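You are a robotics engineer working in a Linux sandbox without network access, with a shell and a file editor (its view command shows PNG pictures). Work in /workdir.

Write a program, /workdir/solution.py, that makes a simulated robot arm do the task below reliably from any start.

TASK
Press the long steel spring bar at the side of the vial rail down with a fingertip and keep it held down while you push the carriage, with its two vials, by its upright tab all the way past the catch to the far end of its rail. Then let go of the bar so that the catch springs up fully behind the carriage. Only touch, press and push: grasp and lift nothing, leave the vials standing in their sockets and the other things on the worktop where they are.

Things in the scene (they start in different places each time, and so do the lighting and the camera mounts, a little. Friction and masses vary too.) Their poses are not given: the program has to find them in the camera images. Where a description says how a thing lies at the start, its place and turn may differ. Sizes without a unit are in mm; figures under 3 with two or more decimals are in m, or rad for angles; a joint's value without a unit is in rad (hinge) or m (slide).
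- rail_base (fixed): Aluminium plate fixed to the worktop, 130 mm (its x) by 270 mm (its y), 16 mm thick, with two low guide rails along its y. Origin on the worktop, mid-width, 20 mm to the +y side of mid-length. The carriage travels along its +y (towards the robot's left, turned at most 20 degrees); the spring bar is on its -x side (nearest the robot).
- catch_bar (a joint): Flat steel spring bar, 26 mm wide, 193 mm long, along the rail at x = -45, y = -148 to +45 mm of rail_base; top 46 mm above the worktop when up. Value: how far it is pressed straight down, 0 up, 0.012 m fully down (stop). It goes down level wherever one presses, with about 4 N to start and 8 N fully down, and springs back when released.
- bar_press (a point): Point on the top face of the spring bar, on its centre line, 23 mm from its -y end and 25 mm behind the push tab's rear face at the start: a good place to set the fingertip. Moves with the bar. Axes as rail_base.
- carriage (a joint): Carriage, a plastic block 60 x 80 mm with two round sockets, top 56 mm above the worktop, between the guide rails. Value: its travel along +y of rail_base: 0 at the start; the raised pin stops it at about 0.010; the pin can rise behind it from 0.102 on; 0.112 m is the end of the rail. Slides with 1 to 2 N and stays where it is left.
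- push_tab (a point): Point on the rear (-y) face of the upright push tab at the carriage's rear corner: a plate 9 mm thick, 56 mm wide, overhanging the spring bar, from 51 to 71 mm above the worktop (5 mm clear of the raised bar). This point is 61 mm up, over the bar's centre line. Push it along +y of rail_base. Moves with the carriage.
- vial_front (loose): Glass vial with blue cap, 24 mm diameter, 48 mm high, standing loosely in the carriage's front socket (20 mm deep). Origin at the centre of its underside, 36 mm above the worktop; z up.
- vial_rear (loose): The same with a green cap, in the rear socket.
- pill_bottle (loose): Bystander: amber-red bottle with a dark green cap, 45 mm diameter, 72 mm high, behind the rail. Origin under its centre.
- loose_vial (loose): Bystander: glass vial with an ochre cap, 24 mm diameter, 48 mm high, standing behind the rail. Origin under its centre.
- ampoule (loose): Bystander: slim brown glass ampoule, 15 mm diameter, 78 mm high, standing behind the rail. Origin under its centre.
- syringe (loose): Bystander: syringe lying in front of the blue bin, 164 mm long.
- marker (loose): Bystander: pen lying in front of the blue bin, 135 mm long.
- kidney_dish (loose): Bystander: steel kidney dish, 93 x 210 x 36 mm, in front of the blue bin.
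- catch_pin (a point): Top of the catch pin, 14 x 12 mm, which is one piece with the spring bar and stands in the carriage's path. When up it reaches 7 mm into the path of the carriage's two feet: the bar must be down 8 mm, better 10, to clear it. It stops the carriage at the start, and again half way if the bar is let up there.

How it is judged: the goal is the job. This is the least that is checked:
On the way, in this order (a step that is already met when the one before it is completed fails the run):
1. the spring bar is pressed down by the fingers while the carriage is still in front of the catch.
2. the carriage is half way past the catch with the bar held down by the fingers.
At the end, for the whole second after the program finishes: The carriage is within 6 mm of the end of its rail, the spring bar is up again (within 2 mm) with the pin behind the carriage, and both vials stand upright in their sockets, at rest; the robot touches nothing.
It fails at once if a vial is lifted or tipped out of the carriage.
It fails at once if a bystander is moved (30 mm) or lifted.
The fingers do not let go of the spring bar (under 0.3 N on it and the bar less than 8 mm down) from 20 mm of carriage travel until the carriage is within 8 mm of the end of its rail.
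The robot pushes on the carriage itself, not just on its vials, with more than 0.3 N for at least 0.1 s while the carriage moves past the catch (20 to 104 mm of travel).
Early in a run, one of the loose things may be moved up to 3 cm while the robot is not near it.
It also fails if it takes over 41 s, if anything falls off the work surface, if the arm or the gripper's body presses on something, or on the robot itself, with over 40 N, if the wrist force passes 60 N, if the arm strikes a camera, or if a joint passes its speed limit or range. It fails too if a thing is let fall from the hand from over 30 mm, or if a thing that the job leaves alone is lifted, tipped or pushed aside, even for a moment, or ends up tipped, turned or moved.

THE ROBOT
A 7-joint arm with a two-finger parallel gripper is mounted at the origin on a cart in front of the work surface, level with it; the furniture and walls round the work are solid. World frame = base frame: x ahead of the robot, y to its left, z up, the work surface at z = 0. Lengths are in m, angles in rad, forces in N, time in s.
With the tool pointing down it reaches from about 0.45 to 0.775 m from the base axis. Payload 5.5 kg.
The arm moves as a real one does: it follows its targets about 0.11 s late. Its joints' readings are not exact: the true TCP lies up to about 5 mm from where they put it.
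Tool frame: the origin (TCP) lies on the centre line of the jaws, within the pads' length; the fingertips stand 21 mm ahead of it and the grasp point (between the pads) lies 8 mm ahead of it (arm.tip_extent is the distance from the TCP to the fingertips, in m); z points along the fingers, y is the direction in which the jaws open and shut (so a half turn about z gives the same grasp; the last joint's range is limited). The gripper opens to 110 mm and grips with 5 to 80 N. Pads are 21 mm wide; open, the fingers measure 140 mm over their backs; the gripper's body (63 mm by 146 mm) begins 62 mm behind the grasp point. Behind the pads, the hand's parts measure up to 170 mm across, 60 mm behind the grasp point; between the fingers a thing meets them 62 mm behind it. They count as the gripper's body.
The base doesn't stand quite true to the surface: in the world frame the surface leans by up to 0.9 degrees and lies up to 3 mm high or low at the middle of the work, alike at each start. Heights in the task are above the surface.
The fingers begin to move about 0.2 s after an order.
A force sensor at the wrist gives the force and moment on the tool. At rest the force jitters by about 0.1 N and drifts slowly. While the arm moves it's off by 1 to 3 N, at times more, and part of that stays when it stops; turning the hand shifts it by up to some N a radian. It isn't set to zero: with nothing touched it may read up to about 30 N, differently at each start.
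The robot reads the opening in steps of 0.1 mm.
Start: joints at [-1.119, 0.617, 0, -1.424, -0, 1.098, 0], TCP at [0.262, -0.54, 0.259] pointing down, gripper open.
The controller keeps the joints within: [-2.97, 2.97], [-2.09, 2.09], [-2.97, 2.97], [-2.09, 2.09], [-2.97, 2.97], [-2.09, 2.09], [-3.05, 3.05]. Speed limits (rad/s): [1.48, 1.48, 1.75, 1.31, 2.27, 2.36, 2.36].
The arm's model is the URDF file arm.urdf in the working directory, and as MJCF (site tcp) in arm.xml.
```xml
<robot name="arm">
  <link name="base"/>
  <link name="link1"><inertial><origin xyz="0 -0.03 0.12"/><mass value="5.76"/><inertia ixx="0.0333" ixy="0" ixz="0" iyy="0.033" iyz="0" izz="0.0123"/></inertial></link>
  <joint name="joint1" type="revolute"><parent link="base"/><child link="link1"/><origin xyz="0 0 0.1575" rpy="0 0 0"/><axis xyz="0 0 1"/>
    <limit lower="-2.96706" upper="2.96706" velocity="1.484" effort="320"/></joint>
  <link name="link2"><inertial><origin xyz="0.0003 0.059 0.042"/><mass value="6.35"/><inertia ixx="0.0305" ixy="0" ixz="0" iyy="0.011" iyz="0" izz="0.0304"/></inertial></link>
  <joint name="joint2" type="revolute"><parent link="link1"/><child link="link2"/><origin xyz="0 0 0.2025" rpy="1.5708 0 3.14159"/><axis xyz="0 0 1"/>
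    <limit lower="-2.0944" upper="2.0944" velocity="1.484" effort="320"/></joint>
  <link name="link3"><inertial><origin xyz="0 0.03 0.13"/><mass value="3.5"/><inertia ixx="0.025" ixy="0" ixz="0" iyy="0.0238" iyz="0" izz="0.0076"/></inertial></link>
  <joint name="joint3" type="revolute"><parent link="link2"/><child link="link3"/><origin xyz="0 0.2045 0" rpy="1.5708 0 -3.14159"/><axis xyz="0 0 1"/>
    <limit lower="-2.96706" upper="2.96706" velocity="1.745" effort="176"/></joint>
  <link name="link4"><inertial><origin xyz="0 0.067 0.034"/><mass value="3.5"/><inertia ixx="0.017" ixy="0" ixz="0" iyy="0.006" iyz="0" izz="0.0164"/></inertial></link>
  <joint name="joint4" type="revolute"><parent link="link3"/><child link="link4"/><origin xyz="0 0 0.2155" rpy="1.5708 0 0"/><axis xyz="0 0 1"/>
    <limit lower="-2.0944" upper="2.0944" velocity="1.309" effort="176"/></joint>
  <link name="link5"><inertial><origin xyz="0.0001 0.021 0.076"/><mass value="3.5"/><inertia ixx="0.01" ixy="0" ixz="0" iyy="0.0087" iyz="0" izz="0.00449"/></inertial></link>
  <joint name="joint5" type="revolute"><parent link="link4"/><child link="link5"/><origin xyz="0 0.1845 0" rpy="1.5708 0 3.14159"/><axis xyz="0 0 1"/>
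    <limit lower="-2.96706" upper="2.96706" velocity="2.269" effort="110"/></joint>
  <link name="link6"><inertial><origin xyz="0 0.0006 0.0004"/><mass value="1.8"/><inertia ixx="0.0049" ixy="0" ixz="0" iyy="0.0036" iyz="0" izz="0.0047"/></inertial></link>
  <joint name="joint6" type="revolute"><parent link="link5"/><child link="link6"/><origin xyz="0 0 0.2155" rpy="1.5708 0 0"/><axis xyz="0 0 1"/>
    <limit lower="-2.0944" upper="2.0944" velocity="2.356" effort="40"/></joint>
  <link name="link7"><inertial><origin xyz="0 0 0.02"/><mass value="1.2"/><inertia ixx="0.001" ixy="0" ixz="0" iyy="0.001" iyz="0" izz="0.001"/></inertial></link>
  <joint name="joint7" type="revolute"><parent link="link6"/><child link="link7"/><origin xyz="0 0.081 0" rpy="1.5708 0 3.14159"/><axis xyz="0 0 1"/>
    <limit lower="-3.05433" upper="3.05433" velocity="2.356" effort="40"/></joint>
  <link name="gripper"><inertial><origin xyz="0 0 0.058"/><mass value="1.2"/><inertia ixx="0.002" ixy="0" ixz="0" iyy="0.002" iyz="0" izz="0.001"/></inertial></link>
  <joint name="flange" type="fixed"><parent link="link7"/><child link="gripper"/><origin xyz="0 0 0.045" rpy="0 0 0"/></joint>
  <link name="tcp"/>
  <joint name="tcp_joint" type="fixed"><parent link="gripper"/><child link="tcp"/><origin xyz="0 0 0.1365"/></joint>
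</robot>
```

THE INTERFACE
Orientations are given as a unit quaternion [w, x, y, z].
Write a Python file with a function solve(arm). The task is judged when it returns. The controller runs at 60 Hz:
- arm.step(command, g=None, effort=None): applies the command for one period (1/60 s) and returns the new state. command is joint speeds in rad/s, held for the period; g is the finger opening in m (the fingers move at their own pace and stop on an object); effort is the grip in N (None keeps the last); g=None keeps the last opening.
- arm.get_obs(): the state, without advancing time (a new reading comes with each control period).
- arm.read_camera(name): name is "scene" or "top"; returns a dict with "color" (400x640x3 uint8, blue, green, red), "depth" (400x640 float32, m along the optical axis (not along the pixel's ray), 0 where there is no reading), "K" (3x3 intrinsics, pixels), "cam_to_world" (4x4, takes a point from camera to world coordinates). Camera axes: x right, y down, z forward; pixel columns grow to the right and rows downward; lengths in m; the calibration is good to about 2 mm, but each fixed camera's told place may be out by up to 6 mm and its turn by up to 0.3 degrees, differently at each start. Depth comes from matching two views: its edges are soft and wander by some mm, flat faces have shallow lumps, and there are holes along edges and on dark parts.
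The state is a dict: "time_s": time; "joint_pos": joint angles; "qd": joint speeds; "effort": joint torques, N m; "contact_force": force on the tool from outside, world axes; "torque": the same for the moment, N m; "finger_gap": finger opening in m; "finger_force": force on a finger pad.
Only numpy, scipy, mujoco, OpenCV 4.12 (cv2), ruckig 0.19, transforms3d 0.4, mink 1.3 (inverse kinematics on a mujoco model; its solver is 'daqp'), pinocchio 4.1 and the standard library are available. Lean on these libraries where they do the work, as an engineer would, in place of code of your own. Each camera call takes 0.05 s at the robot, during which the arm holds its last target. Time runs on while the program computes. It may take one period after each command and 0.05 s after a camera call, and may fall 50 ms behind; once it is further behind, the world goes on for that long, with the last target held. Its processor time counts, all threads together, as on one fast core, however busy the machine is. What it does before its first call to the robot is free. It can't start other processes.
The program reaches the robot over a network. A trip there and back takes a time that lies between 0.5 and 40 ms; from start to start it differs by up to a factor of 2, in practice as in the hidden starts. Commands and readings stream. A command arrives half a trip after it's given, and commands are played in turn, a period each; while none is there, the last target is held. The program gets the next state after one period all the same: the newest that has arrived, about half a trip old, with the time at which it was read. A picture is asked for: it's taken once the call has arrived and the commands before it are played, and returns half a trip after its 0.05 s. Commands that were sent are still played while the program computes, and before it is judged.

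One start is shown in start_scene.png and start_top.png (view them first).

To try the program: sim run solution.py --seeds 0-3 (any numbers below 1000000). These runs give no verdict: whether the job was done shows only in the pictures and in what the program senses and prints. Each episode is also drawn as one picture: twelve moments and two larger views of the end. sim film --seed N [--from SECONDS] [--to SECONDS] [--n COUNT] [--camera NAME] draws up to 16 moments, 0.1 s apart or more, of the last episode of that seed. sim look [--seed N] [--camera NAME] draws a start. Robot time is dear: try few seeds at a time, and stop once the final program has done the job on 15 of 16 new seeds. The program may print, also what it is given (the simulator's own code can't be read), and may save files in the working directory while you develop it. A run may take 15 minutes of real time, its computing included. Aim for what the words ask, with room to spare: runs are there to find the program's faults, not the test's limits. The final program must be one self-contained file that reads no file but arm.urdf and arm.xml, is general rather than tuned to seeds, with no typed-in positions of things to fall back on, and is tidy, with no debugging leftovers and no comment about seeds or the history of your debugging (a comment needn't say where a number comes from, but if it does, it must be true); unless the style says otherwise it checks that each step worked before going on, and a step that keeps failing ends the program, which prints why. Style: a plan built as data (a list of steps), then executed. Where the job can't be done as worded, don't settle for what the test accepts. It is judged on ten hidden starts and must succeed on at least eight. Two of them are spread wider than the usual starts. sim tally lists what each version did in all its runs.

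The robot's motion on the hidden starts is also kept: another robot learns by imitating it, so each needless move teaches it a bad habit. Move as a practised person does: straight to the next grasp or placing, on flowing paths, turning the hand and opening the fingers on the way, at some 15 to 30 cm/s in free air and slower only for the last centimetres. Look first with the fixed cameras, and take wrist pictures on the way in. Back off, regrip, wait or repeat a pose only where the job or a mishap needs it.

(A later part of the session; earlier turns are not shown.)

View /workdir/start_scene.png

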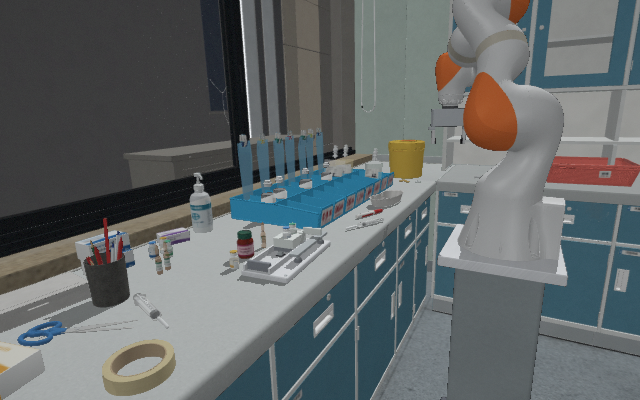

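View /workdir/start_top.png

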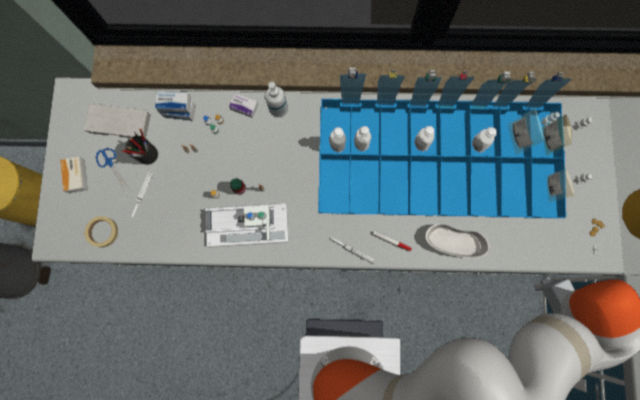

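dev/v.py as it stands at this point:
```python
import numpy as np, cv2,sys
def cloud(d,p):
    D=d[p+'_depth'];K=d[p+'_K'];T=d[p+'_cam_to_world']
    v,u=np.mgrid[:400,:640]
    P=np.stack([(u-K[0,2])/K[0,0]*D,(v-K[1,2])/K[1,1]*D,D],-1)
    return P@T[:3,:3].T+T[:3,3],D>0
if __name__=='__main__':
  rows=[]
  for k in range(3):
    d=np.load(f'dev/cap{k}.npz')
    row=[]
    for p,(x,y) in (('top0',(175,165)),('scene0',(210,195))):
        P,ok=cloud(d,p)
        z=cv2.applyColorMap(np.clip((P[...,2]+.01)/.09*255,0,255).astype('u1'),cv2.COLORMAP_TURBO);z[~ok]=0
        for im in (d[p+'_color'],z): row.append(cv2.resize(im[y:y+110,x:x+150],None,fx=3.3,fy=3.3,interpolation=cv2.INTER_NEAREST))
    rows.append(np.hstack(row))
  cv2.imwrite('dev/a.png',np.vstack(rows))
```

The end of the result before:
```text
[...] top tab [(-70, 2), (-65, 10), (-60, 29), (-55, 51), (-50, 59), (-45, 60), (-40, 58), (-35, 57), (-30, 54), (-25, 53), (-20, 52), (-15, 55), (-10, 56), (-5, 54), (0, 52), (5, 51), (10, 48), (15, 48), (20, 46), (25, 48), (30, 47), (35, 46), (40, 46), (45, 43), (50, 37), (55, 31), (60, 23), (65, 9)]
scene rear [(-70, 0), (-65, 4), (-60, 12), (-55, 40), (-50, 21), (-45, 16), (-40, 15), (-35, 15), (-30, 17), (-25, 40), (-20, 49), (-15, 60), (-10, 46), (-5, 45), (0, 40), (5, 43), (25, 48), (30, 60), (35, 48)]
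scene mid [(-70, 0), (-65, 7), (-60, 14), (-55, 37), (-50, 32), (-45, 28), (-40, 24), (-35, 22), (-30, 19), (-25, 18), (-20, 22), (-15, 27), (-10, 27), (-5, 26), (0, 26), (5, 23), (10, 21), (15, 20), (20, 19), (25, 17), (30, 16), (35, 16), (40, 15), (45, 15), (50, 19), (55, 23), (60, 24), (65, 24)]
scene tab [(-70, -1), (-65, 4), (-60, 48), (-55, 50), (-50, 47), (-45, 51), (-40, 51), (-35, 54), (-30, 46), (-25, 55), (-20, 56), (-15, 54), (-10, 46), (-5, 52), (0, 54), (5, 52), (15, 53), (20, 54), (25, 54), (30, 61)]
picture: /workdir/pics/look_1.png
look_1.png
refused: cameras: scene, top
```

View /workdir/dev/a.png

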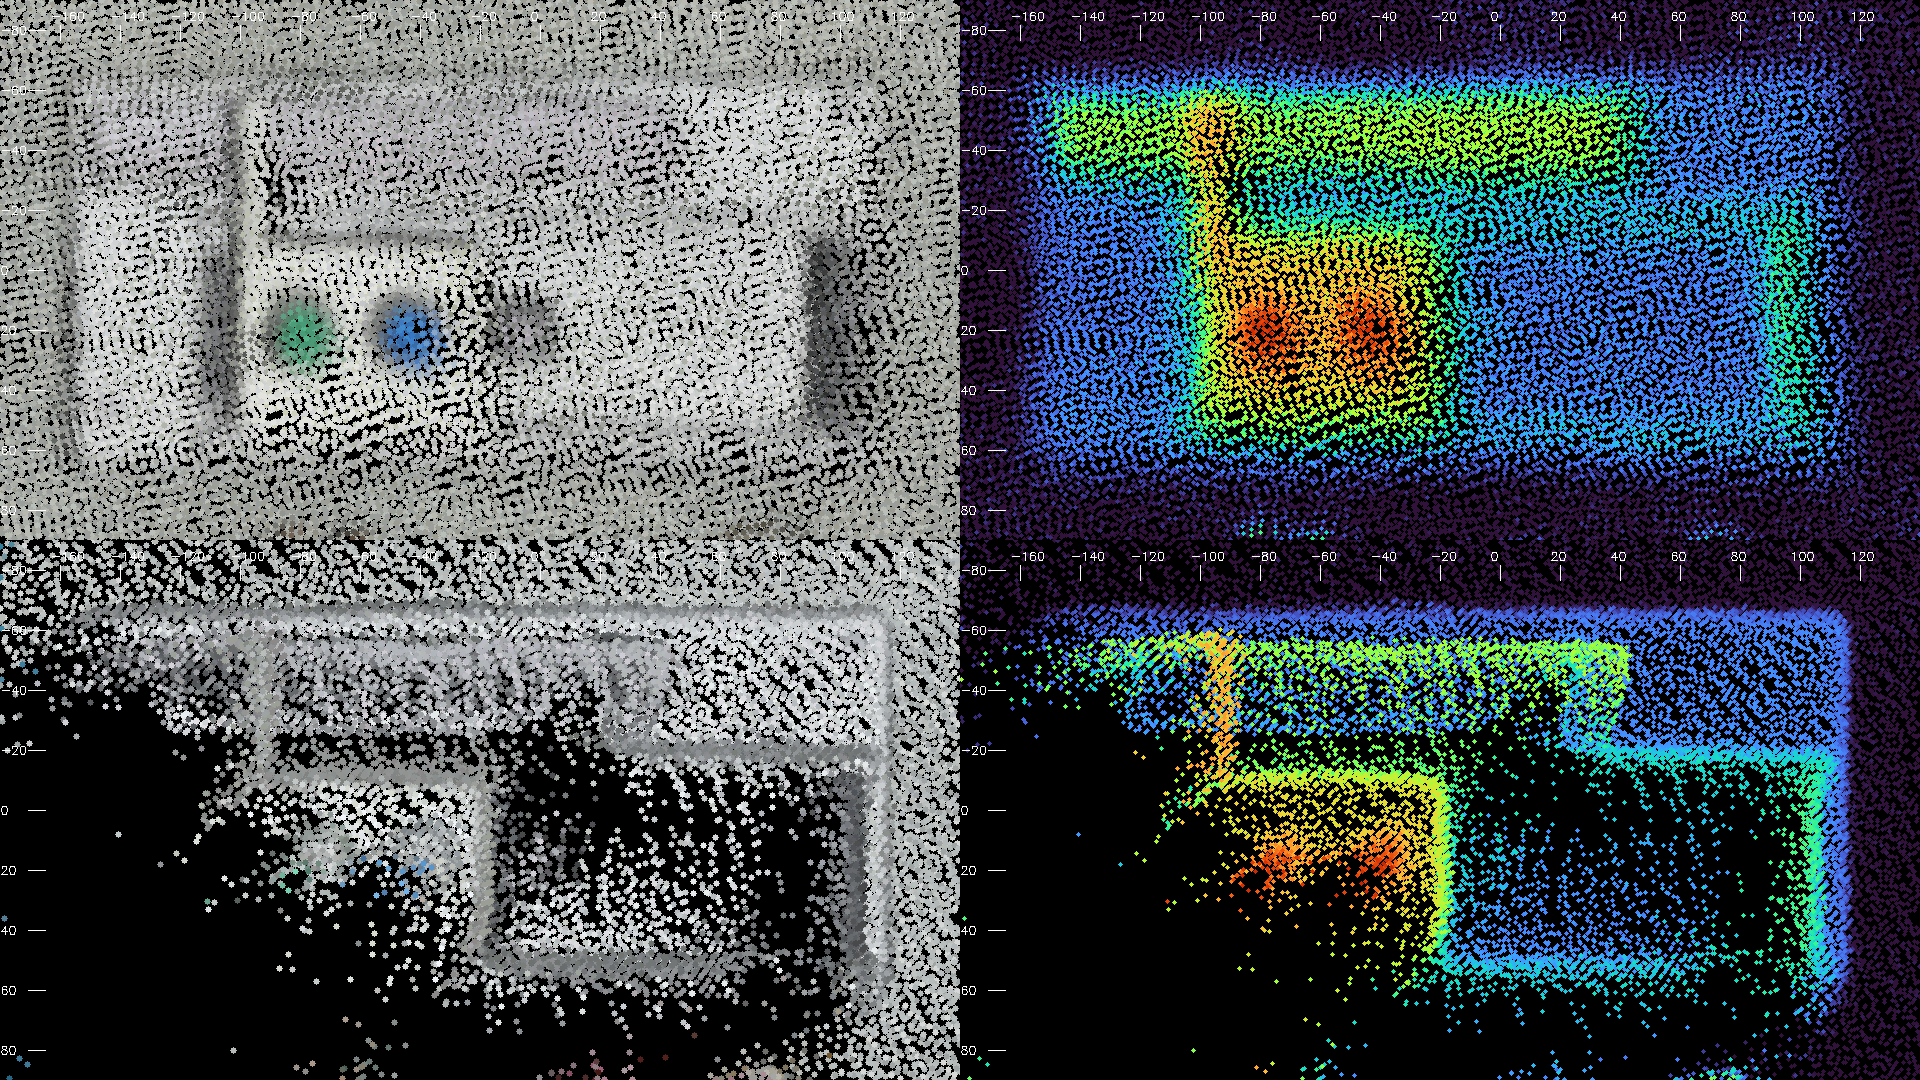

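```bash
cd /workdir; cat > solution.py <<'E'
"""Hold the spring bar down with the shut fingertips and slide the carriage past its catch."""
import cv2
import mink
import mujoco
import numpy as np
from ruckig import InputParameter, Ruckig, Trajectory
from scipy.interpolate import BPoly
from scipy.optimize import least_squares
from scipy.spatial.transform import Rotation

DT = 1 / 60
CAMERAS = ("top", "scene")

# The rail as boxes (x0, x1, y0, y1, z0, z1) in the frame of rail_base.
FIXED_BOXES = 1e-3 * np.array([
    [-65, 65, -155, 115, 0, 16],     # plate
    [-20, -12, -108, 104, 16, 30],   # near guide
    [52, 60, -108, 104, 16, 30],     # far guide
    [-10, 50, 92, 104, 16, 36],      # end stop
])
BAR_BOXES = 1e-3 * np.array([[-58, -32, -148, 45, 41, 46]])
CARRIAGE_BOXES = 1e-3 * np.array([
    [-10, 50, -100, -20, 24, 56],    # block
    [-61, -5, -100, -91, 51, 71],    # tab
    [10, 30, -88, -68, 56, 82],      # rear vial
    [10, 30, -52, -32, 56, 82],      # front vial
])
BAR_X, BAR_TOP, BAR_STROKE = -0.045, 0.046, 0.012
TAB_Y, TRAVEL = -0.100, 0.112


class StepFailed(Exception):
    """A step of the plan did not have its effect."""


# ---------------------------------------------------------------- seeing

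def rail_boxes(travel=0.0):
    shift = np.array([0, 0, travel, travel, 0, 0])
    return np.vstack([FIXED_BOXES, BAR_BOXES, CARRIAGE_BOXES + shift])


def to_rail(points, pose):
    """Levelled points in the frame of a rail at pose (x, y, z, yaw)."""
    return (points - pose[:3]) @ Rotation.from_euler("z", pose[3]).as_matrix()


def over_rail(local, margin):
    plate = FIXED_BOXES[0]
    return np.all((local[:, :2] > plate[[0, 2]] - margin) & (local[:, :2] < plate[[1, 3]] + margin), axis=1)


def distance_to_model(local, boxes):
    """Signed distance of rail-frame points from the boxes and the worktop."""
    centre, half = (boxes[:, 1::2] + boxes[:, ::2]) / 2, (boxes[:, 1::2] - boxes[:, ::2]) / 2
    dx, dy, dz = (np.abs(local[:, k] - centre[:, k, None]) - half[:, k, None] for k in range(3))
    outside = np.sqrt(np.maximum(dx, 0) ** 2 + np.maximum(dy, 0) ** 2 + np.maximum(dz, 0) ** 2)
    inside = np.minimum(np.maximum(np.maximum(dx, dy), dz), 0)
    return np.minimum((outside + inside).min(axis=0), local[:, 2])


def read_cloud(arm, camera):
    """World points that a camera sees on and just above the worktop in front of the robot."""
    shot = arm.read_camera(camera)
    K, T = shot["K"], shot["cam_to_world"]
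    v, u = np.nonzero(shot["depth"])
    d = shot["depth"][v, u]
    points = np.c_[(u - K[0, 2]) / K[0, 0] * d, (v - K[1, 2]) / K[1, 1] * d, d] @ T[:3, :3].T + T[:3, 3]
    return points[np.all((points > [0.3, -0.3, -0.03]) & (points < [0.9, 0.75, 0.2]), axis=1)]


def fit_worktop(points):
    """Coefficients (a, b, c) of the worktop's plane z = a x + b y + c."""
    points = points[::4]
    design = np.c_[points[:, :2], np.ones(len(points))]
    plane = np.zeros(3)
    for band in (0.02, 0.012, 0.008, 0.005):
        near = np.abs(design @ plane - points[:, 2]) < band
        plane = np.linalg.lstsq(design[near], points[near, 2], rcond=None)[0]
    return plane


def level(points, plane):
    """The points with z replaced by their height above the worktop."""
    return np.c_[points[:, :2], points[:, 2] - points[:, :2] @ plane[:2] - plane[2]]


def search_rail(points):
    """Rough pose of the rail: the best match of its height map to one made from levelled points."""
    cell, reach = 0.005, np.array([26, 34])
    corner = points[:, :2].min(axis=0)
    index = ((points[:, :2] - corner) / cell).astype(int)
    total, count = np.zeros((2, *(index.max(axis=0) + 1)), np.float32)
    np.add.at(total, tuple(index.T), np.clip(points[:, 2], 0, 0.09))
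    np.add.at(count, tuple(index.T), 1)
    heights = cv2.blur(total, (3, 3)) / (cv2.blur(count, (3, 3)) + 1e-6)

    shape = 2 * reach + 1
    grid = cell * (np.indices(shape).reshape(2, -1).T - reach)
    matches = []
    for yaw in np.radians(np.arange(-32, 33, 4)):
        local = to_rail(np.c_[grid, np.zeros(len(grid))], np.array([0, 0, 0, yaw]))
        x, y = local[:, :1], local[:, 1:2]
        x0, x1, y0, y1, _, top = rail_boxes().T
        template = (((x > x0) & (x < x1) & (y > y0) & (y < y1)) * top).max(axis=1)
        cost = cv2.matchTemplate(heights, template.reshape(shape).astype(np.float32), cv2.TM_SQDIFF,
                                 mask=over_rail(local, 0.012).reshape(shape).astype(np.float32))
        best = np.unravel_index(cost.argmin(), cost.shape)
        matches.append((cost[best], *(corner + cell * (best + reach + 0.5)), 0.0, yaw))
    return np.array(min(matches)[1:])


def fit_rail(points, pose):
    """Refine the rail's pose on levelled points; also return the share of them that the model explains."""
    boxes = rail_boxes()
    for margin in (0.02, 0.01):
        near = points[over_rail(to_rail(points, pose), margin)]
        fit = least_squares(lambda p: distance_to_model(to_rail(near, p), boxes), pose, loss="soft_l1",
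                            f_scale=0.002, x_scale=[1, 1, 1, 10], ftol=1e-3, max_nfev=15)
        pose = fit.x
    return pose, np.mean(np.abs(fit.fun) < 0.006)
E
cat > dev/tp.py <<'E'
import sys,time,glob; sys.path.insert(0,'.')
from solution import *
class A:
    def __init__(s,k,i):s.d=np.load(f'dev/cap{k}.npz');s.c={n:{x:s.d[f'{n}{i}_{x}'] for x in('depth','K','cam_to_world','color')} for n in CAMERAS}
    def read_camera(s,n):return s.c[n]
for k in range(6):
  for i in (0,2):
    a=A(k,i);t=time.process_time();out=[]
    for n in CAMERAS:
        P=read_cloud(a,n);pl=fit_worktop(P);L=level(P,pl)
        if n=='top':p=search_rail(L)
        p,s=fit_rail(L,p);out.append((np.round(p*[1e3,1e3,1e3,57.3],1).tolist(),round(float(s),2),np.round(pl[:2]*57.3,2).tolist()))
    print(k,out,round(time.process_time()-t,2))
m=mujoco.MjModel.from_xml_path('arm.xml');d=mujoco.MjData(m);d.qpos[:]=[-1.119,.617,0,-1.424,0,1.098,0];mujoco.mj_forward(m,d);print(d.site_xmat.reshape(3,3).round(2))
from v import cloud
P,ok=cloud(np.load('dev/cap0.npz'),'top0');P=P[ok]
for y in np.arange(-.6,.5,.05):print(round(y,2),[int(np.percentile(np.r_[0,P[(abs(P[:,0]-x)<.025)&(abs(P[:,1]-y)<.025),2]],98)*1e3) for x in np.arange(.4,.85,.05)])
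E
OMP_NUM_THREADS=1 python dev/tp.py
cat solution.py > dev/probe.py; cat >> dev/probe.py <<'E'
def solve(arm):
    m=mujoco.MjModel.from_xml_path('arm.xml');cfg=mink.Configuration(m);D=mujoco.MjData(m)
    task=mink.FrameTask('tcp','site',1.,.3);post=mink.PostureTask(m,1e-3)
    ps=[];zs=[]
    for n in CAMERAS:
        P=read_cloud(arm,n);pl=fit_worktop(P);L=level(P,pl)
        if n=='top':p=search_rail(L)
        p,s=fit_rail(L,p);ps.append(p+[0,0,pl@[p[0],p[1],1],0])
    p=np.mean(ps,0);R=Rotation.from_euler('z',p[3]).as_matrix();print(ps)
    o=arm.get_obs();cfg.update(o['joint_pos']);post.set_target(o['joint_pos'])
    T0=cfg.get_transform_frame_to_world('tcp','site');x0=T0.translation();R0=T0.rotation()
    R1=mink.SO3.from_matrix(R@np.array([[0,1,0],[1,0,0],[0,0,-1.]]))
    R2=mink.SO3.from_matrix(R@np.array([[0,-1,0],[-1,0,0],[0,0,-1.]]))
    R1=min((R1,R2),key=lambda r:np.linalg.norm((mink.SO3.from_z_radians(1.5)@R0).minus(r)))
    W=lambda l:p[:3]+R@l+[0,0,.021]
    log=[]
    def go(x,r,ph):
        task.set_target(mink.SE3.from_rotation_and_translation(r,x))
        v=mink.solve_ik(cfg,[task,post],DT,'daqp',1e-6);cfg.integrate_inplace(v,DT)
        o=arm.step(v,g=0.,effort=40);D.qpos[:]=o['joint_pos'];mujoco.mj_kinematics(m,D)
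        log.append([o['time_s'],ph,*(R.T@(x-W(np.zeros(3)))),*(R.T@(D.site_xpos[0]-W(np.zeros(3)))),*(R.T@o['contact_force']),*(R.T@o['torque'])])
        return np.array(log[-1][8:11])
    l=np.array([BAR_X,-.128,.066]);x1=W(l)
    B=BPoly(np.array([x0,[.55,-.25,.26],x1+[0,0,.2],x1])[:,None],[0,1])
    for u in np.linspace(0,1,270):
        s=u*u*(3-2*u);go(B(s),R0@mink.SO3.exp(min(1,s*1.2)*(R0.inverse()@R1).log()),0)
    for i in range(30):f0=go(W(l),R1,1)
    c=arm.read_camera('scene');cv2.imwrite('dev/hover.png',cv2.resize(c['color'][120:320,170:420],None,fx=5,fy=5))
    for i in range(200):
        l[2]-=DT*(.025 if l[2]>.04 else .008);f=go(W(l),R1,2)-f0
        if f[2]>14:break
    for i in range(40):f=go(W(l),R1,3)-f0
    for i in range(100):
        if f[2]<14:break
        l[2]+=DT*.003;f=go(W(l),R1,3)-f0
    fy=[]
    for i in range(400):
        l[1]+=DT*(.06 if l[1]<-.025 else .012);l[2]+=DT*np.clip((f[2]-13)*2e-4,-.004,.004);f=go(W(l),R1,4)-f0;fy.append(f[1])
        if l[1]>-.02 and f[1]<np.median(fy[-40:])-7 or np.linalg.norm(f)>40 or l[1]>.02:break
    for i in range(30):go(W(l),R1,5)
    for i in range(20):l[1]-=DT*.012;go(W(l),R1,6)
    for i in range(60):l[2]+=DT*(.03 if i<35 else .15);go(W(l),R1,7)
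    for i in range(30):go(W(l),R1,8)
    d={}
    for n in CAMERAS:
        for k,v in arm.read_camera(n).items():d[f'{n}0_{k}']=v
    np.savez('dev/log.npz',log=log,**d)
E
sim run dev/probe.py --seeds 2-2 --film; python -c "import matplotlib"
```

```text
0 [([510.5, 358.1, 0.5, -19.8], 0.88, [-0.37, -0.13]), ([505.2, 352.0, -0.1, -19.4], 0.92, [-0.62, 0.27])] 0.55
0 [([510.3, 356.6, -0.1, -19.8], 0.87, [-0.24, -0.11]), ([504.9, 352.2, 0.2, -19.6], 0.92, [-0.56, 0.31])] 0.57
1 [([596.4, 321.5, 0.6, 17.0], 0.85, [-0.37, 0.01]), ([605.8, 313.3, -0.1, 18.2], 0.93, [-0.3, 0.17])] 0.59
1 [([596.9, 320.8, 0.0, 17.1], 0.86, [-0.34, -0.02]), ([606.3, 313.7, -0.9, 18.2], 0.92, [-0.27, 0.17])] 0.46
2 [([541.0, 372.1, -1.5, 4.6], 0.84, [-0.47, -0.36]), ([545.8, 379.9, 0.3, 4.6], 0.93, [-0.18, -0.19])] 0.45
2 [([540.7, 368.4, -1.0, 3.6], 0.83, [-0.5, -0.34]), ([546.6, 379.8, 0.4, 4.1], 0.92, [-0.2, -0.22])] 0.74
3 [([565.4, 395.3, 1.1, -16.6], 0.87, [-0.23, -0.01]), ([560.8, 399.0, -0.0, -16.8], 0.92, [-0.26, 0.3])] 0.58
3 [([565.8, 395.2, 1.3, -16.7], 0.87, [-0.21, -0.05]), ([560.1, 398.1, 1.1, -16.1], 0.92, [-0.2, 0.27])] 0.44
4 [([538.0, 321.6, 0.7, -15.8], 0.86, [-0.55, -0.1]), ([548.0, 320.6, 0.4, -16.6], 0.93, [-0.63, -0.08])] 0.46
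4 [([539.0, 321.8, 0.7, -16.0], 0.86, [-0.58, -0.18]), ([547.8, 320.8, 0.7, -16.2], 0.93, [-0.69, -0.03])] 0.47
5 [([574.0, 321.3, 1.4, -8.2], 0.85, [-0.27, -0.09]), ([584.0, 321.9, 0.5, -8.0], 0.91, [-0.54, -0.06])] 0.49
5 [([575.7, 321.4, 0.6, -8.3], 0.84, [-0.31, -0.11]), ([584.4, 322.4, -0.1, -7.8], 0.92, [-0.45, -0.1])] 0.53
[[-0.44  0.9   0.  ]
 [ 0.9   0.44 -0.  ]
 [-0.    0.   -1.  ]]
-0.6 [14, 14, 15, 36, 39, 46, 59, 64, 176]
-0.55 [13, 15, 13, 35, 13, 42, 31, 65, 135]
-0.5 [36, 36, 15, 37, 38, 41, 54, 63, 55]
-0.45 [34, 20, 25, 44, 18, 17, 18, 82, 148]
-0.4 [25, 17, 24, 47, 38, 45, 45, 89, 148]
-0.35 [24, 13, 27, 47, 21, 21, 36, 56, 16]
-0.3 [17, 29, 28, 48, 34, 36, 41, 66, 46]
-0.25 [16, 14, 14, 46, 18, 16, 18, 86, 154]
-0.2 [11, 17, 14, 40, 24, 30, 30, 55, 122]
-0.15 [15, 25, 16, 36, 17, 15, 12, 56, 14]
-0.1 [16, 27, 19, 32, 26, 29, 34, 59, 28]
-0.05 [18, 23, 19, 27, 19, 16, 15, 101, 147]
0.0 [22, 27, 22, 38, 21, 18, 24, 94, 147]
0.05 [22, 27, 16, 49, 16, 15, 16, 101, 149]
0.1 [14, 17, 15, 41, 27, 28, 28, 53, 67]
0.15 [11, 14, 13, 11, 15, 17, 16, 17, 16]
0.2 [14, 27, 31, 23, 13, 14, 15, 15, 13]
0.25 [51, 69, 75, 50, 24, 16, 9, 12, 14]
0.3 [42, 76, 87, 69, 86, 84, 15, 11, 14]
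0.35 [17, 61, 60, 39, 36, 37, 16, 16, 11]
0.4 [14, 57, 53, 32, 36, 40, 10, 14, 13]
0.45 [15, 17, 36, 46, 40, 20, 11, 12, 13]
seed 2: ran (15.57 s, 0.08 s of it while the program computed)
  peaks (forces smoothed over 0.04 s; joint_speed as a share of its limit): {'wrist_N': 42.52, 'joint_speed': 0.36}
  printed:
    [array([ 0.56540428,  0.39527889,  0.00532451, -0.2902063 ]), array([ 0.56030713,  0.39828089, -0.00714158, -0.29057832])]
seed 2 drawn, picture: /workdir/pics/film_7_2.png
1 run
Traceback (most recent call last):
  File "<string>", line 1, in <module>
    import matplotlib
ModuleNotFoundError: No module named 'matplotlib'
```

View /workdir/pics/film_7_2.png

View /workdir/dev/hover.png

```bash
cd /workdir; python -c "
import numpy as np
np.set_printoptions(suppress=True,linewidth=200,precision=2)
L=np.load('dev/log.npz')['log'];L[:,2:8]*=1e3;L[:,8:]-=L[L[:,1]==1][-10:,8:].mean(0)
for i,r in enumerate(L):
  if i%(15 if r[1]==0 else 4)==0:print(' '.join('%7.2f'%x for x in r))
"
```

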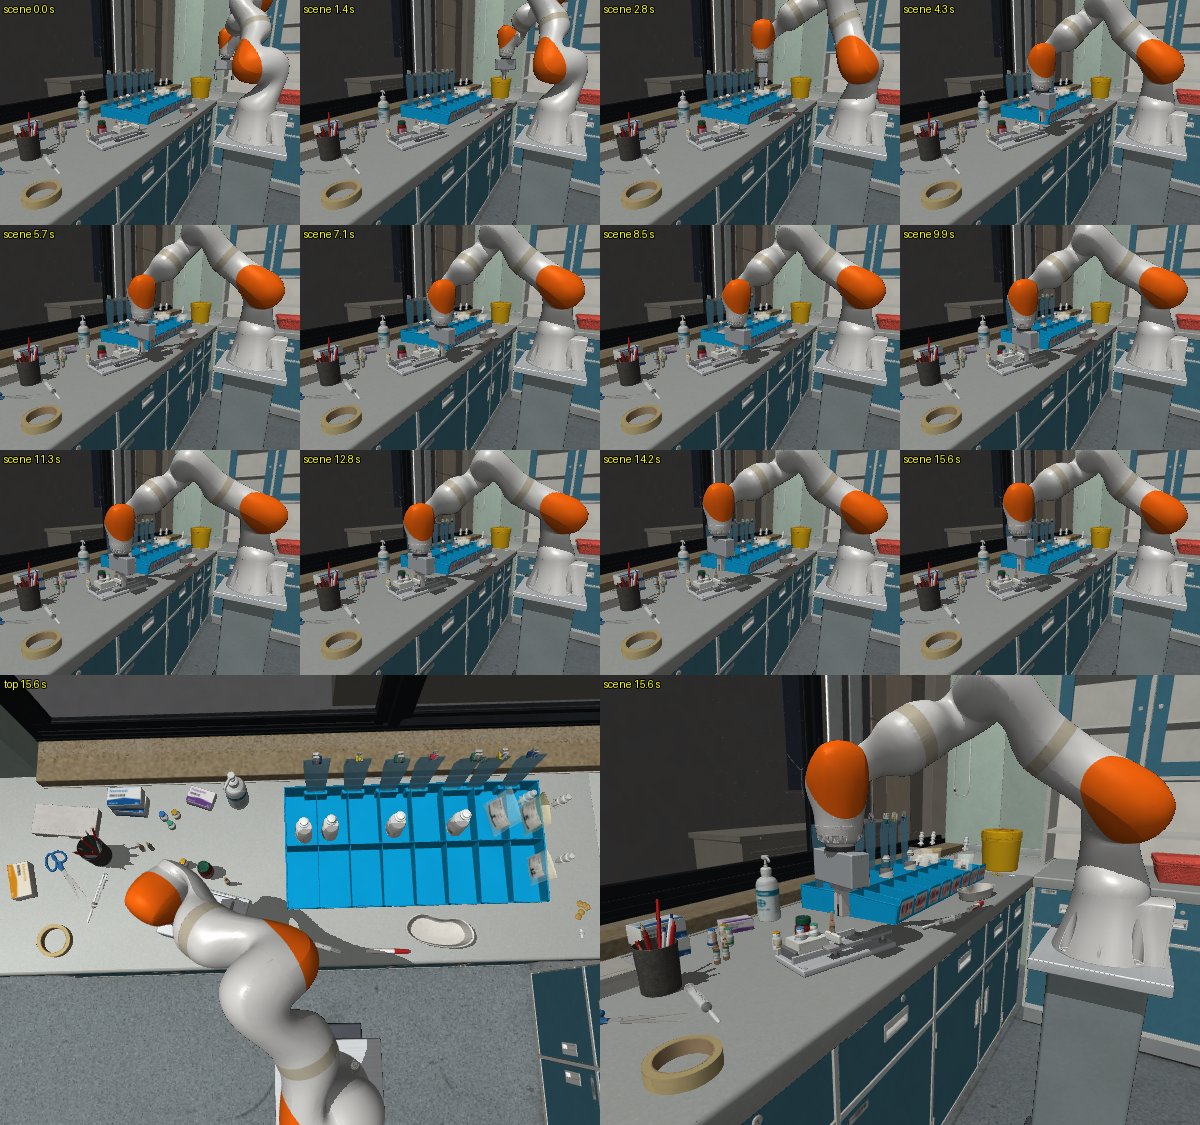

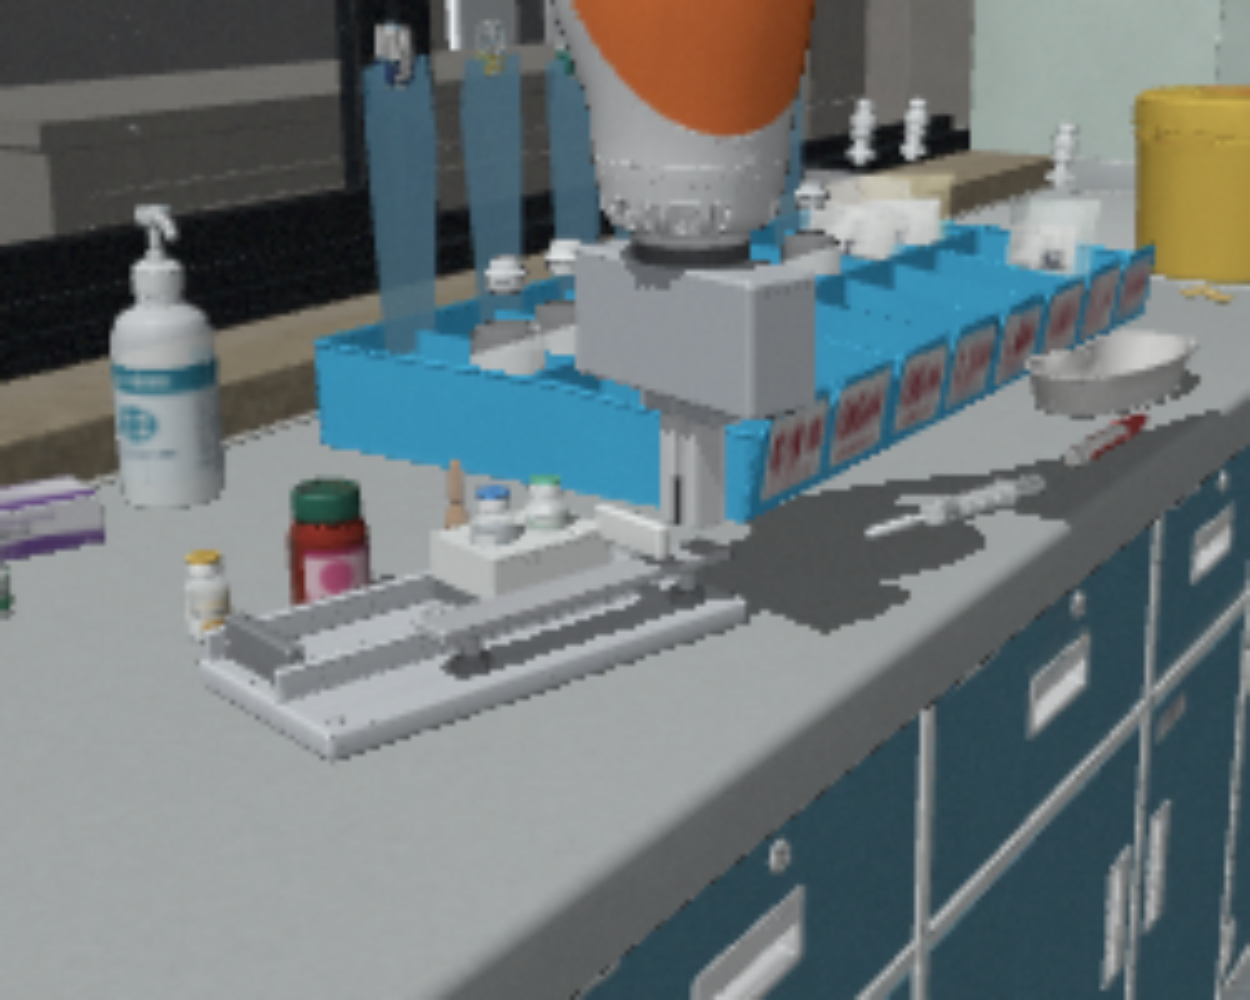

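```text
   0.20    0.00  -20.14 -983.52  238.42  -20.14 -983.50  238.40    0.58   -0.49   -0.15   -0.17    0.63   -0.15
   0.45    0.00  -15.04 -973.78  238.47  -18.08 -979.57  238.42    0.59   -1.39   -0.45   -0.21    0.65   -0.15
   0.70    0.00   -1.59 -945.74  238.65   -7.66 -958.79  238.55    1.19   -0.57    0.41   -0.24    0.64   -0.16
   0.95    0.00   16.45 -900.93  239.06    8.99 -920.67  238.85    0.42   -1.13    0.24   -0.26    0.61   -0.15
   1.20    0.00   34.82 -840.99  239.67   27.75 -866.68  239.41   -0.18   -1.61   -0.20   -0.29    0.55   -0.14
   1.45    0.00   49.66 -768.08  240.21   44.45 -798.80  240.03    0.96   -0.14   -1.77   -0.30    0.49   -0.13
   1.70    0.00   58.19 -685.21  240.16   55.84 -719.59  240.28    1.56   -1.06   -0.96   -0.32    0.43   -0.11
   1.95    0.00   59.02 -596.18  238.68   59.92 -632.63  239.46   -1.16   -0.69    0.06   -0.34    0.35   -0.11
   2.20    0.00   52.27 -505.49  234.78   56.20 -542.17  236.62    0.10    1.46   -1.07   -0.31    0.25   -0.08
   2.45    0.00   39.30 -417.89  227.46   45.56 -452.89  230.78   -0.16   -0.23   -0.02   -0.29    0.20   -0.06
   2.70    0.00   22.40 -337.93  215.93   29.97 -369.47  221.04   -0.19   -0.08   -0.36   -0.21    0.12   -0.04
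   2.95    0.00    4.23 -269.39  199.81   11.96 -296.00  206.81    0.08    0.07    0.53   -0.17    0.07    0.00
   3.20    0.00  -12.72 -214.79  179.34   -5.81 -235.57  188.08   -0.54   -0.19    0.63   -0.10    0.05   -0.01
   3.45    0.00  -26.54 -175.06  155.52  -21.13 -189.79  165.48   -0.69    1.37    0.48   -0.02    0.01   -0.01
   3.70    0.00  -36.25 -149.38  130.10  -32.62 -158.58  140.49    0.09   -0.25    0.36    0.04    0.00   -0.01
   3.95    0.00  -41.89 -135.37  105.53  -39.93 -140.12  115.31    0.23    0.81    0.24    0.03   -0.00   -0.01
   4.20    0.00  -44.34 -129.53   84.71  -43.59 -131.33   92.67   -0.55    0.41    0.19    0.00    0.01   -0.01
   4.45    0.00  -44.96 -128.09   70.66  -44.83 -128.48   75.58   -0.27    0.63   -0.26   -0.00   -0.01    0.00
   4.73    1.00  -45.00 -128.00   66.00  -45.04 -128.03   66.52    0.27   -0.01    0.06    0.01   -0.00    0.01
   4.80    1.00  -45.00 -128.00   66.00  -45.03 -128.03   66.14    0.04    0.10   -0.13   -0.01   -0.00    0.03
   4.87    1.00  -45.00 -128.00   66.00  -45.02 -128.02   66.04    0.03    0.05   -0.05    0.02    0.00    0.01
   4.93    1.00  -45.00 -128.00   66.00  -45.01 -128.01   66.00    0.07   -0.00    0.05    0.00   -0.01    0.02
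   5.00    1.00  -45.00 -128.00   66.00  -45.01 -128.01   66.00    0.00    0.09   -0.00   -0.02   -0.02    0.01
   5.07    1.00  -45.00 -128.00   66.00  -45.00 -127.99   66.00   -0.07   -0.05    0.00   -0.01   -0.01   -0.01
   5.13    1.00  -45.00 -128.00   66.00  -45.00 -128.00   66.00    0.01    0.03    0.01    0.00   -0.00   -0.01
   5.25    2.00  -45.00 -128.00   65.58  -45.00 -128.00   66.00    0.01    0.07    0.07   -0.00    0.01    0.02
   5.32    2.00  -45.00 -128.00   63.92  -44.98 -127.98   65.70    0.09    0.25    0.28   -0.01    0.01    0.00
   5.38    2.00  -45.00 -128.00   62.25  -44.97 -127.98   64.57   -0.34    0.26   -0.04    0.01    0.01    0.00
   5.45    2.00  -45.00 -128.00   60.58  -44.98 -127.99   63.07   -0.23   -0.14    0.08    0.00    0.00    0.01
   5.52    2.00  -45.00 -128.00   58.92  -44.99 -127.99   61.44   -0.68   -0.24    0.28    0.00   -0.01   -0.01
   5.58    2.00  -45.00 -128.00   57.25  -45.00 -128.00   59.79   -0.86    0.35    0.37    0.01   -0.01    0.00
   5.65    2.00  -45.00 -128.00   55.58  -45.00 -128.00   58.11   -0.29    0.18   -0.15   -0.00    0.01   -0.00
   5.72    2.00  -45.00 -128.00   53.92  -44.99 -128.00   56.46    0.24   -0.16    0.37    0.00   -0.00    0.02
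   5.78    2.00  -45.00 -128.00   52.25  -45.00 -128.01   54.78   -0.15    0.01    0.41    0.00   -0.01   -0.00
   5.85    2.00  -45.00 -128.00   50.58  -45.01 -128.02   53.11   -0.23   -0.42    0.19    0.00    0.01    0.00
   5.92    2.00  -45.00 -128.00   48.92  -45.00 -128.00   51.45   -0.23   -0.40    0.12    0.01   -0.01   -0.00
   5.98    2.00  -45.00 -128.00   47.25  -45.00 -128.01   49.78   -0.12    0.11   -0.02    0.00   -0.00    0.02
   6.05    2.00  -45.00 -128.00   45.58  -45.00 -128.00   48.13   -0.92   -1.18    3.46   -0.18    0.05    0.01
   6.12    2.00  -45.00 -128.00   43.92  -44.98 -128.03   46.51   -0.90   -1.07    3.75   -0.18    0.13    0.02
   6.18    2.00  -45.00 -128.00   42.25  -45.00 -128.00   44.87   -1.16   -0.89    4.39   -0.24    0.19    0.02
   6.25    2.00  -45.00 -128.00   40.58  -45.00 -128.02   43.20   -1.01   -1.80    4.99   -0.25    0.24    0.03
   6.32    2.00  -45.00 -128.00   39.48  -45.00 -128.02   41.55   -1.22   -1.55    5.33   -0.26    0.26    0.02
   6.38    2.00  -45.00 -128.00   38.95  -45.01 -128.02   40.25   -1.37   -1.44    5.34   -0.26    0.27    0.01
   6.45    2.00  -45.00 -128.00   38.42  -45.02 -128.02   39.44   -1.28   -1.64    6.30   -0.30    0.28    0.02
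   6.52    2.00  -45.00 -128.00   37.88  -45.01 -128.02   38.83   -1.61   -2.02    6.34   -0.29    0.31    0.02
   6.58    2.00  -45.00 -128.00   37.35  -45.01 -128.04   38.29   -1.52   -1.98    6.39   -0.34    0.35    0.01
   6.65    2.00  -45.00 -128.00   36.82  -45.01 -128.02   37.75   -1.86   -2.09    6.44   -0.35    0.34    0.02
   6.72    2.00  -45.00 -128.00   36.28  -45.01 -128.03   37.22   -1.54   -1.73    6.60   -0.36    0.37    0.02
   6.78    2.00  -45.00 -128.00   35.75  -45.03 -128.03   36.68   -1.62   -1.97    6.97   -0.35    0.38    0.02
   6.85    2.00  -45.00 -128.00   35.22  -45.01 -128.02   36.17   -1.63   -2.05    8.06   -0.41    0.39    0.03
   6.92    3.00  -45.00 -128.00   34.95  -44.98 -128.09   35.75   -3.67   -6.32   22.17   -1.16    0.80    0.05
   6.98    3.00  -45.00 -128.00   34.95  -44.94 -128.10   35.57   -4.88   -8.14   28.42   -1.52    1.05    0.04
   7.05    3.00  -45.00 -128.00   34.95  -44.93 -128.10   35.54   -5.38   -8.78   29.89   -1.61    1.11    0.06
   7.12    3.00  -45.00 -128.00   34.95  -44.94 -128.10   35.53   -5.51   -8.87   30.24   -1.64    1.15    0.04
   7.18    3.00  -45.00 -128.00   34.95  -44.92 -128.11   35.53   -5.65   -8.91   30.42   -1.65    1.17    0.06
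   7.25    3.00  -45.00 -128.00   34.95  -44.94 -128.09   35.52   -5.68   -8.94   30.29   -1.65    1.16    0.06
   7.32    3.00  -45.00 -128.00   34.95  -44.92 -128.11   35.52   -5.74   -8.99   30.39   -1.66    1.16    0.05
   7.38    3.00  -45.00 -128.00   34.95  -44.93 -128.10   35.53   -5.54   -8.93   30.40   -1.64    1.15    0.06
   7.45    3.00  -45.00 -128.00   34.95  -44.93 -128.10   35.53   -5.65   -8.95   30.42   -1.66    1.18    0.05
   7.52    3.00  -45.00 -128.00   34.95  -44.93 -128.11   35.53   -5.63   -8.93   30.40   -1.64    1.17    0.05
   7.58    3.00  -45.00 -128.00   35.05  -44.92 -128.11   35.52   -5.57   -8.85   30.41   -1.65    1.14    0.05
   7.65    3.00  -45.00 -128.00   35.25  -44.93 -128.15   35.57   -5.44   -8.84   28.77   -1.61    1.12    0.06
   7.72    3.00  -45.00 -128.00   35.45  -44.91 -128.16   35.68   -4.63   -8.03   25.12   -1.49    0.97    0.05
   7.78    3.00  -45.00 -128.00   35.65  -44.95 -128.14   35.78   -4.15   -7.01   21.21   -1.29    0.83    0.05
   7.85    3.00  -45.00 -128.00   35.85  -44.96 -128.13   35.91   -3.46   -5.80   17.07   -1.07    0.71    0.05
   7.92    4.00  -45.00 -127.00   36.00  -44.98 -128.10   36.04   -2.83   -4.56   12.97   -0.85    0.57    0.03
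   7.98    4.00  -45.00 -123.00   36.00  -45.02 -127.70   36.07   -3.63  -17.24   17.06   -3.36    0.73    0.06
   8.05    4.00  -45.00 -119.00   36.09  -44.90 -125.98   36.00   -2.09  -22.23   21.44   -4.33    0.43    0.04
   8.12    4.00  -45.00 -115.00   36.19  -44.75 -122.37   36.09   -0.23  -17.94   18.09   -3.51    0.14    0.05
   8.18    4.00  -45.00 -111.00   36.23  -44.72 -118.14   36.20    0.08  -13.19   12.84   -2.50    0.05    0.04
   8.25    4.00  -45.00 -107.00   36.21  -44.76 -113.88   36.25   -0.05   -9.96   10.08   -2.01    0.02    0.05
   8.32    4.00  -45.00 -103.00   36.19  -44.82 -109.98   36.24   -0.63  -14.17   13.36   -2.73    0.14    0.07
   8.38    4.00  -45.00  -99.00   36.20  -44.83 -106.12   36.22   -0.96  -15.80   15.41   -3.06    0.21    0.07
   8.45    4.00  -45.00  -95.00   36.24  -44.83 -102.23   36.24   -0.60  -17.71   16.02   -3.30    0.29    0.09
   8.52    4.00  -45.00  -91.00   36.28  -44.82  -98.31   36.26   -1.51  -18.19   16.42   -3.45    0.29    0.09
   8.58    4.00  -45.00  -87.00   36.32  -44.83  -94.33   36.29   -1.41  -18.00   14.93   -3.40    0.31    0.09
   8.65    4.00  -45.00  -83.00   36.35  -44.83  -90.32   36.30   -1.43  -17.47   14.85   -3.35    0.29    0.09
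   8.72    4.00  -45.00  -79.00   36.37  -44.85  -86.29   36.32   -1.23  -16.91   13.75   -3.28    0.28    0.08
   8.78    4.00  -45.00  -75.00   36.37  -44.83  -82.27   36.35   -1.51  -16.90   13.89   -3.21    0.30    0.08
   8.85    4.00  -45.00  -71.00   36.39  -44.84  -78.25   36.37   -1.96  -16.76   14.37   -3.20    0.29    0.07
   8.92    4.00  -45.00  -67.00   36.41  -44.85  -74.23   36.39   -1.71  -16.30   13.63   -3.17    0.29    0.08
   8.98    4.00  -45.00  -63.00   36.41  -44.82  -70.22   36.40   -1.70  -16.02   13.53   -3.04    0.27    0.08
   9.05    4.00  -45.00  -59.00   36.42  -44.84  -66.17   36.42   -1.51  -16.07   13.78   -3.04    0.29    0.10
   9.12    4.00  -45.00  -55.00   36.43  -44.82  -62.18   36.44   -1.39  -15.93   13.79   -3.05    0.26    0.09
   9.18    4.00  -45.00  -51.00   36.43  -44.82  -58.16   36.45   -1.10  -15.54   13.04   -3.06    0.28    0.09
   9.25    4.00  -45.00  -47.00   36.43  -44.82  -54.17   36.46   -1.43  -15.43   13.72   -3.10    0.31    0.09
   9.32    4.00  -45.00  -43.00   36.44  -44.83  -50.18   36.46   -1.57  -16.40   14.19   -3.13    0.31    0.10
   9.38    4.00  -45.00  -39.00   36.46  -44.81  -46.18   36.48   -1.72  -16.10   14.36   -3.09    0.29    0.10
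   9.45    4.00  -45.00  -35.00   36.48  -44.81  -42.15   36.48   -1.22  -15.29   13.51   -2.99    0.29    0.10
   9.52    4.00  -45.00  -31.00   36.48  -44.84  -38.11   36.49   -1.56  -15.65   12.46   -2.91    0.28    0.09
   9.58    4.00  -45.00  -27.00   36.47  -44.81  -34.09   36.51   -1.07  -15.29   12.68   -2.90    0.28    0.09
   9.65    4.00  -45.00  -24.60   36.47  -44.81  -30.09   36.54   -0.45  -15.18   13.58   -2.93    0.25    0.09
   9.72    4.00  -45.00  -23.80   36.47  -44.87  -26.99   36.52   -0.21  -13.17   12.29   -2.66    0.14    0.09
   9.78    4.00  -45.00  -23.00   36.46  -44.85  -25.47   36.53   -1.53  -15.64   13.96   -3.00    0.26    0.09
   9.85    4.00  -45.00  -22.20   36.48  -44.85  -24.50   36.54   -1.53  -15.51   13.97   -3.04    0.28    0.10
   9.92    4.00  -45.00  -21.40   36.49  -44.83  -23.63   36.54   -1.45  -15.16   12.98   -2.86    0.27    0.09
   9.98    4.00  -45.00  -20.60   36.48  -44.82  -22.76   36.55   -1.39  -14.46   12.67   -2.79    0.24    0.10
  10.05    4.00  -45.00  -19.80   36.48  -44.83  -21.95   36.53   -1.24  -14.31   12.92   -2.79    0.25    0.10
  10.12    4.00  -45.00  -19.00   36.48  -44.82  -21.15   36.53   -1.09  -14.56   12.36   -2.78    0.25    0.09
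  10.18    4.00  -45.00  -18.20   36.47  -44.82  -20.35   36.54   -1.44  -14.85   12.71   -2.82    0.26    0.09
  10.25    4.00  -45.00  -17.40   36.47  -44.83  -19.56   36.54   -1.23  -15.19   13.13   -2.85    0.26    0.09
  10.32    4.00  -45.00  -16.60   36.47  -44.82  -18.76   36.54   -1.18  -14.84   12.80   -2.85    0.26    0.09
  10.38    4.00  -45.00  -15.80   36.47  -44.81  -17.96   36.55   -1.54  -14.66   13.22   -2.87    0.27    0.10
  10.45    4.00  -45.00  -15.00   36.48  -44.81  -17.16   36.55   -1.34  -14.76   13.06   -2.86    0.25    0.08
  10.52    4.00  -45.00  -14.20   36.48  -44.82  -16.35   36.55   -1.31  -14.51   12.89   -2.85    0.26    0.09
  10.58    4.00  -45.00  -13.40   36.48  -44.83  -15.55   36.54   -1.14  -14.73   12.92   -2.82    0.28    0.10
  10.65    4.00  -45.00  -12.60   36.48  -44.81  -14.76   36.55   -1.10  -14.52   12.83   -2.85    0.27    0.09
  10.72    4.00  -45.00  -11.80   36.48  -44.81  -13.96   36.54   -1.18  -14.32   13.18   -2.87    0.26    0.08
  10.78    4.00  -45.00  -11.00   36.48  -44.80  -13.16   36.55   -1.26  -14.81   13.26   -2.85    0.28    0.09
  10.85    4.00  -45.00  -10.20   36.48  -44.80  -12.35   36.56   -1.35  -14.96   13.18   -2.85    0.26    0.10
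  10.92    4.00  -45.00   -9.40   36.48  -44.81  -11.55   36.55   -1.30  -14.71   13.21   -2.81    0.24    0.10
  10.98    4.00  -45.00   -8.60   36.49  -44.80  -10.75   36.56   -1.18  -14.37   12.80   -2.80    0.25    0.09
  11.05    4.00  -45.00   -7.80   36.48  -44.83   -9.94   36.55   -1.32  -14.40   13.10   -2.81    0.25    0.10
  11.12    4.00  -45.00   -7.00   36.48  -44.83   -9.13   36.55   -1.66  -14.47   13.04   -2.81    0.26    0.10
  11.18    4.00  -45.00   -6.20   36.48  -44.80   -8.34   36.57   -1.25  -14.45   12.90   -2.79    0.24    0.09
  11.25    4.00  -45.00   -5.40   36.49  -44.81   -7.54   36.56   -1.61  -14.53   12.85   -2.80    0.26    0.10
  11.32    4.00  -45.00   -4.60   36.49  -44.81   -6.74   36.57   -1.55  -14.51   13.08   -2.80    0.26    0.11
  11.38    4.00  -45.00   -3.80   36.48  -44.80   -5.92   36.57   -1.26  -14.83   12.71   -2.79    0.25    0.10
  11.45    4.00  -45.00   -3.00   36.49  -44.81   -5.13   36.57   -1.38  -14.53   13.11   -2.79    0.24    0.10
  11.52    4.00  -45.00   -2.20   36.48  -44.80   -4.33   36.58   -1.20  -14.53   12.70   -2.80    0.25    0.10
  11.58    4.00  -45.00   -1.40   36.48  -44.83   -3.53   36.56   -1.16  -14.52   12.55   -2.81    0.27    0.09
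  11.65    4.00  -45.00   -0.60   36.48  -44.81   -2.73   36.57   -1.31  -14.70   12.94   -2.82    0.26    0.09
  11.72    4.00  -45.00    0.20   36.48  -44.80   -1.94   36.56   -1.18  -14.49   13.34   -2.85    0.26    0.11
  11.78    4.00  -45.00    1.00   36.48  -44.81   -1.13   36.56   -1.19  -14.70   13.44   -2.85    0.27    0.11
  11.85    5.00  -45.00    1.60   36.49  -44.82   -0.63   36.55   -2.78  -24.59   20.40   -4.56    0.56    0.19
  11.92    5.00  -45.00    1.60   36.49  -44.83   -0.49   36.54   -4.49  -30.62   24.92   -5.65    0.82    0.27
  11.98    5.00  -45.00    1.60   36.49  -44.80   -0.46   36.56   -5.05  -32.44   26.16   -5.94    0.92    0.28
  12.05    5.00  -45.00    1.60   36.49  -44.81   -0.45   36.55   -5.16  -32.95   26.41   -6.02    0.97    0.29
  12.12    5.00  -45.00    1.60   36.49  -44.79   -0.45   36.56   -5.13  -33.03   26.36   -6.05    0.93    0.29
  12.18    5.00  -45.00    1.60   36.49  -44.78   -0.45   36.55   -5.00  -33.10   26.32   -6.05    0.92    0.30
  12.25    5.00  -45.00    1.60   36.49  -44.79   -0.45   36.55   -5.00  -33.11   26.34   -6.05    0.92    0.28
  12.32    5.00  -45.00    1.60   36.49  -44.77   -0.48   36.54   -5.12  -33.19   26.37   -6.06    0.93    0.31
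  12.38    6.00  -45.00    1.00   36.49  -44.75   -0.48   36.56   -4.69  -32.21   25.80   -5.89    0.85    0.29
  12.45    6.00  -45.00    0.20   36.49  -44.69   -0.61   36.57   -2.61  -25.74   20.80   -4.73    0.48    0.24
  12.52    6.00  -45.00   -0.60   36.49  -44.71   -0.78   36.58   -0.73  -17.18   14.17   -3.18    0.17    0.13
  12.58    6.00  -45.00   -1.40   36.49  -44.71   -0.98   36.60    0.86   -8.04    7.85   -1.50   -0.16    0.05
  12.65    6.00  -45.00   -2.20   36.49  -44.72   -1.19   36.68    1.45   -1.07    7.27   -0.14   -0.26    0.01
  12.72    7.00  -45.00   -2.40   37.99  -44.73   -1.40   36.91    2.13    5.31    6.68    1.16   -0.36   -0.06
  12.78    7.00  -45.00   -2.40   39.99  -44.75   -1.51   37.93    2.39    7.77    6.35    1.50   -0.41   -0.04
  12.85    7.00  -45.00   -2.40   41.99  -44.80   -1.63   39.56    1.17    6.51    6.29    1.23   -0.26   -0.04
  12.92    7.00  -45.00   -2.40   43.99  -44.82   -1.73   41.43    0.81    5.34    5.30    1.10   -0.26   -0.02
  12.98    7.00  -45.00   -2.40   45.99  -44.82   -1.82   43.35    1.55    4.27    4.60    0.95   -0.24   -0.04
  13.05    7.00  -45.00   -2.40   47.99  -44.84   -1.90   45.29    1.23    4.27    4.06    0.81   -0.21   -0.04
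  13.12    7.00  -45.00   -2.40   49.99  -44.87   -1.97   47.25    1.15    3.32    3.42    0.67   -0.19   -0.01
  13.18    7.00  -45.00   -2.40   51.99  -44.90   -2.11   49.17    0.15   -0.14   -0.51    0.00   -0.00   -0.00
  13.25    7.00  -45.00   -2.40   53.99  -45.00   -2.38   50.97   -0.32    0.50    0.10   -0.01   -0.01    0.02
  13.32    7.00  -45.00   -2.40   63.99  -45.05   -2.51   53.62    0.03    0.57   -2.84   -0.01   -0.00    0.02
  13.38    7.00  -45.00   -2.40   73.99  -45.11   -2.59   60.09    0.26   -0.27   -2.04   -0.02   -0.00    0.02
  13.45    7.00  -45.00   -2.40   83.99  -45.06   -2.46   69.10   -0.47   -0.07   -0.37    0.02   -0.00    0.00
  13.52    7.00  -45.00   -2.40   93.99  -44.99   -2.40   78.85   -0.14    0.22   -0.09    0.02   -0.00    0.03
  13.58    7.00  -45.00   -2.40  103.99  -44.97   -2.37   88.79   -0.34   -0.78   -0.84    0.00    0.02    0.01
  13.65    7.00  -45.00   -2.40  113.99  -44.97   -2.36   98.77    0.28   -0.49    0.60   -0.01   -0.00    0.01
  13.72    8.00  -45.00   -2.40  116.49  -44.92   -2.33  108.48   -0.28   -0.64    2.84   -0.01   -0.02    0.01
  13.78    8.00  -45.00   -2.40  116.49  -44.84   -2.17  114.14    0.03   -0.18    2.14    0.01   -0.00    0.00
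  13.85    8.00  -45.00   -2.40  116.49  -44.89   -2.27  115.88    0.12   -0.31    0.39    0.00   -0.02   -0.00
  13.92    8.00  -45.00   -2.40  116.49  -44.94   -2.36  116.33    0.04    0.08    0.20   -0.02    0.00    0.02
  13.98    8.00  -45.00   -2.40  116.49  -44.97   -2.39  116.44   -0.03    0.03   -0.13    0.01    0.00   -0.02
  14.05    8.00  -45.00   -2.40  116.49  -44.98   -2.40  116.49    0.03    0.06   -0.01   -0.00   -0.00    0.01
  14.12    8.00  -45.00   -2.40  116.49  -45.00   -2.41  116.48   -0.04    0.03   -0.19   -0.01    0.01    0.01
```

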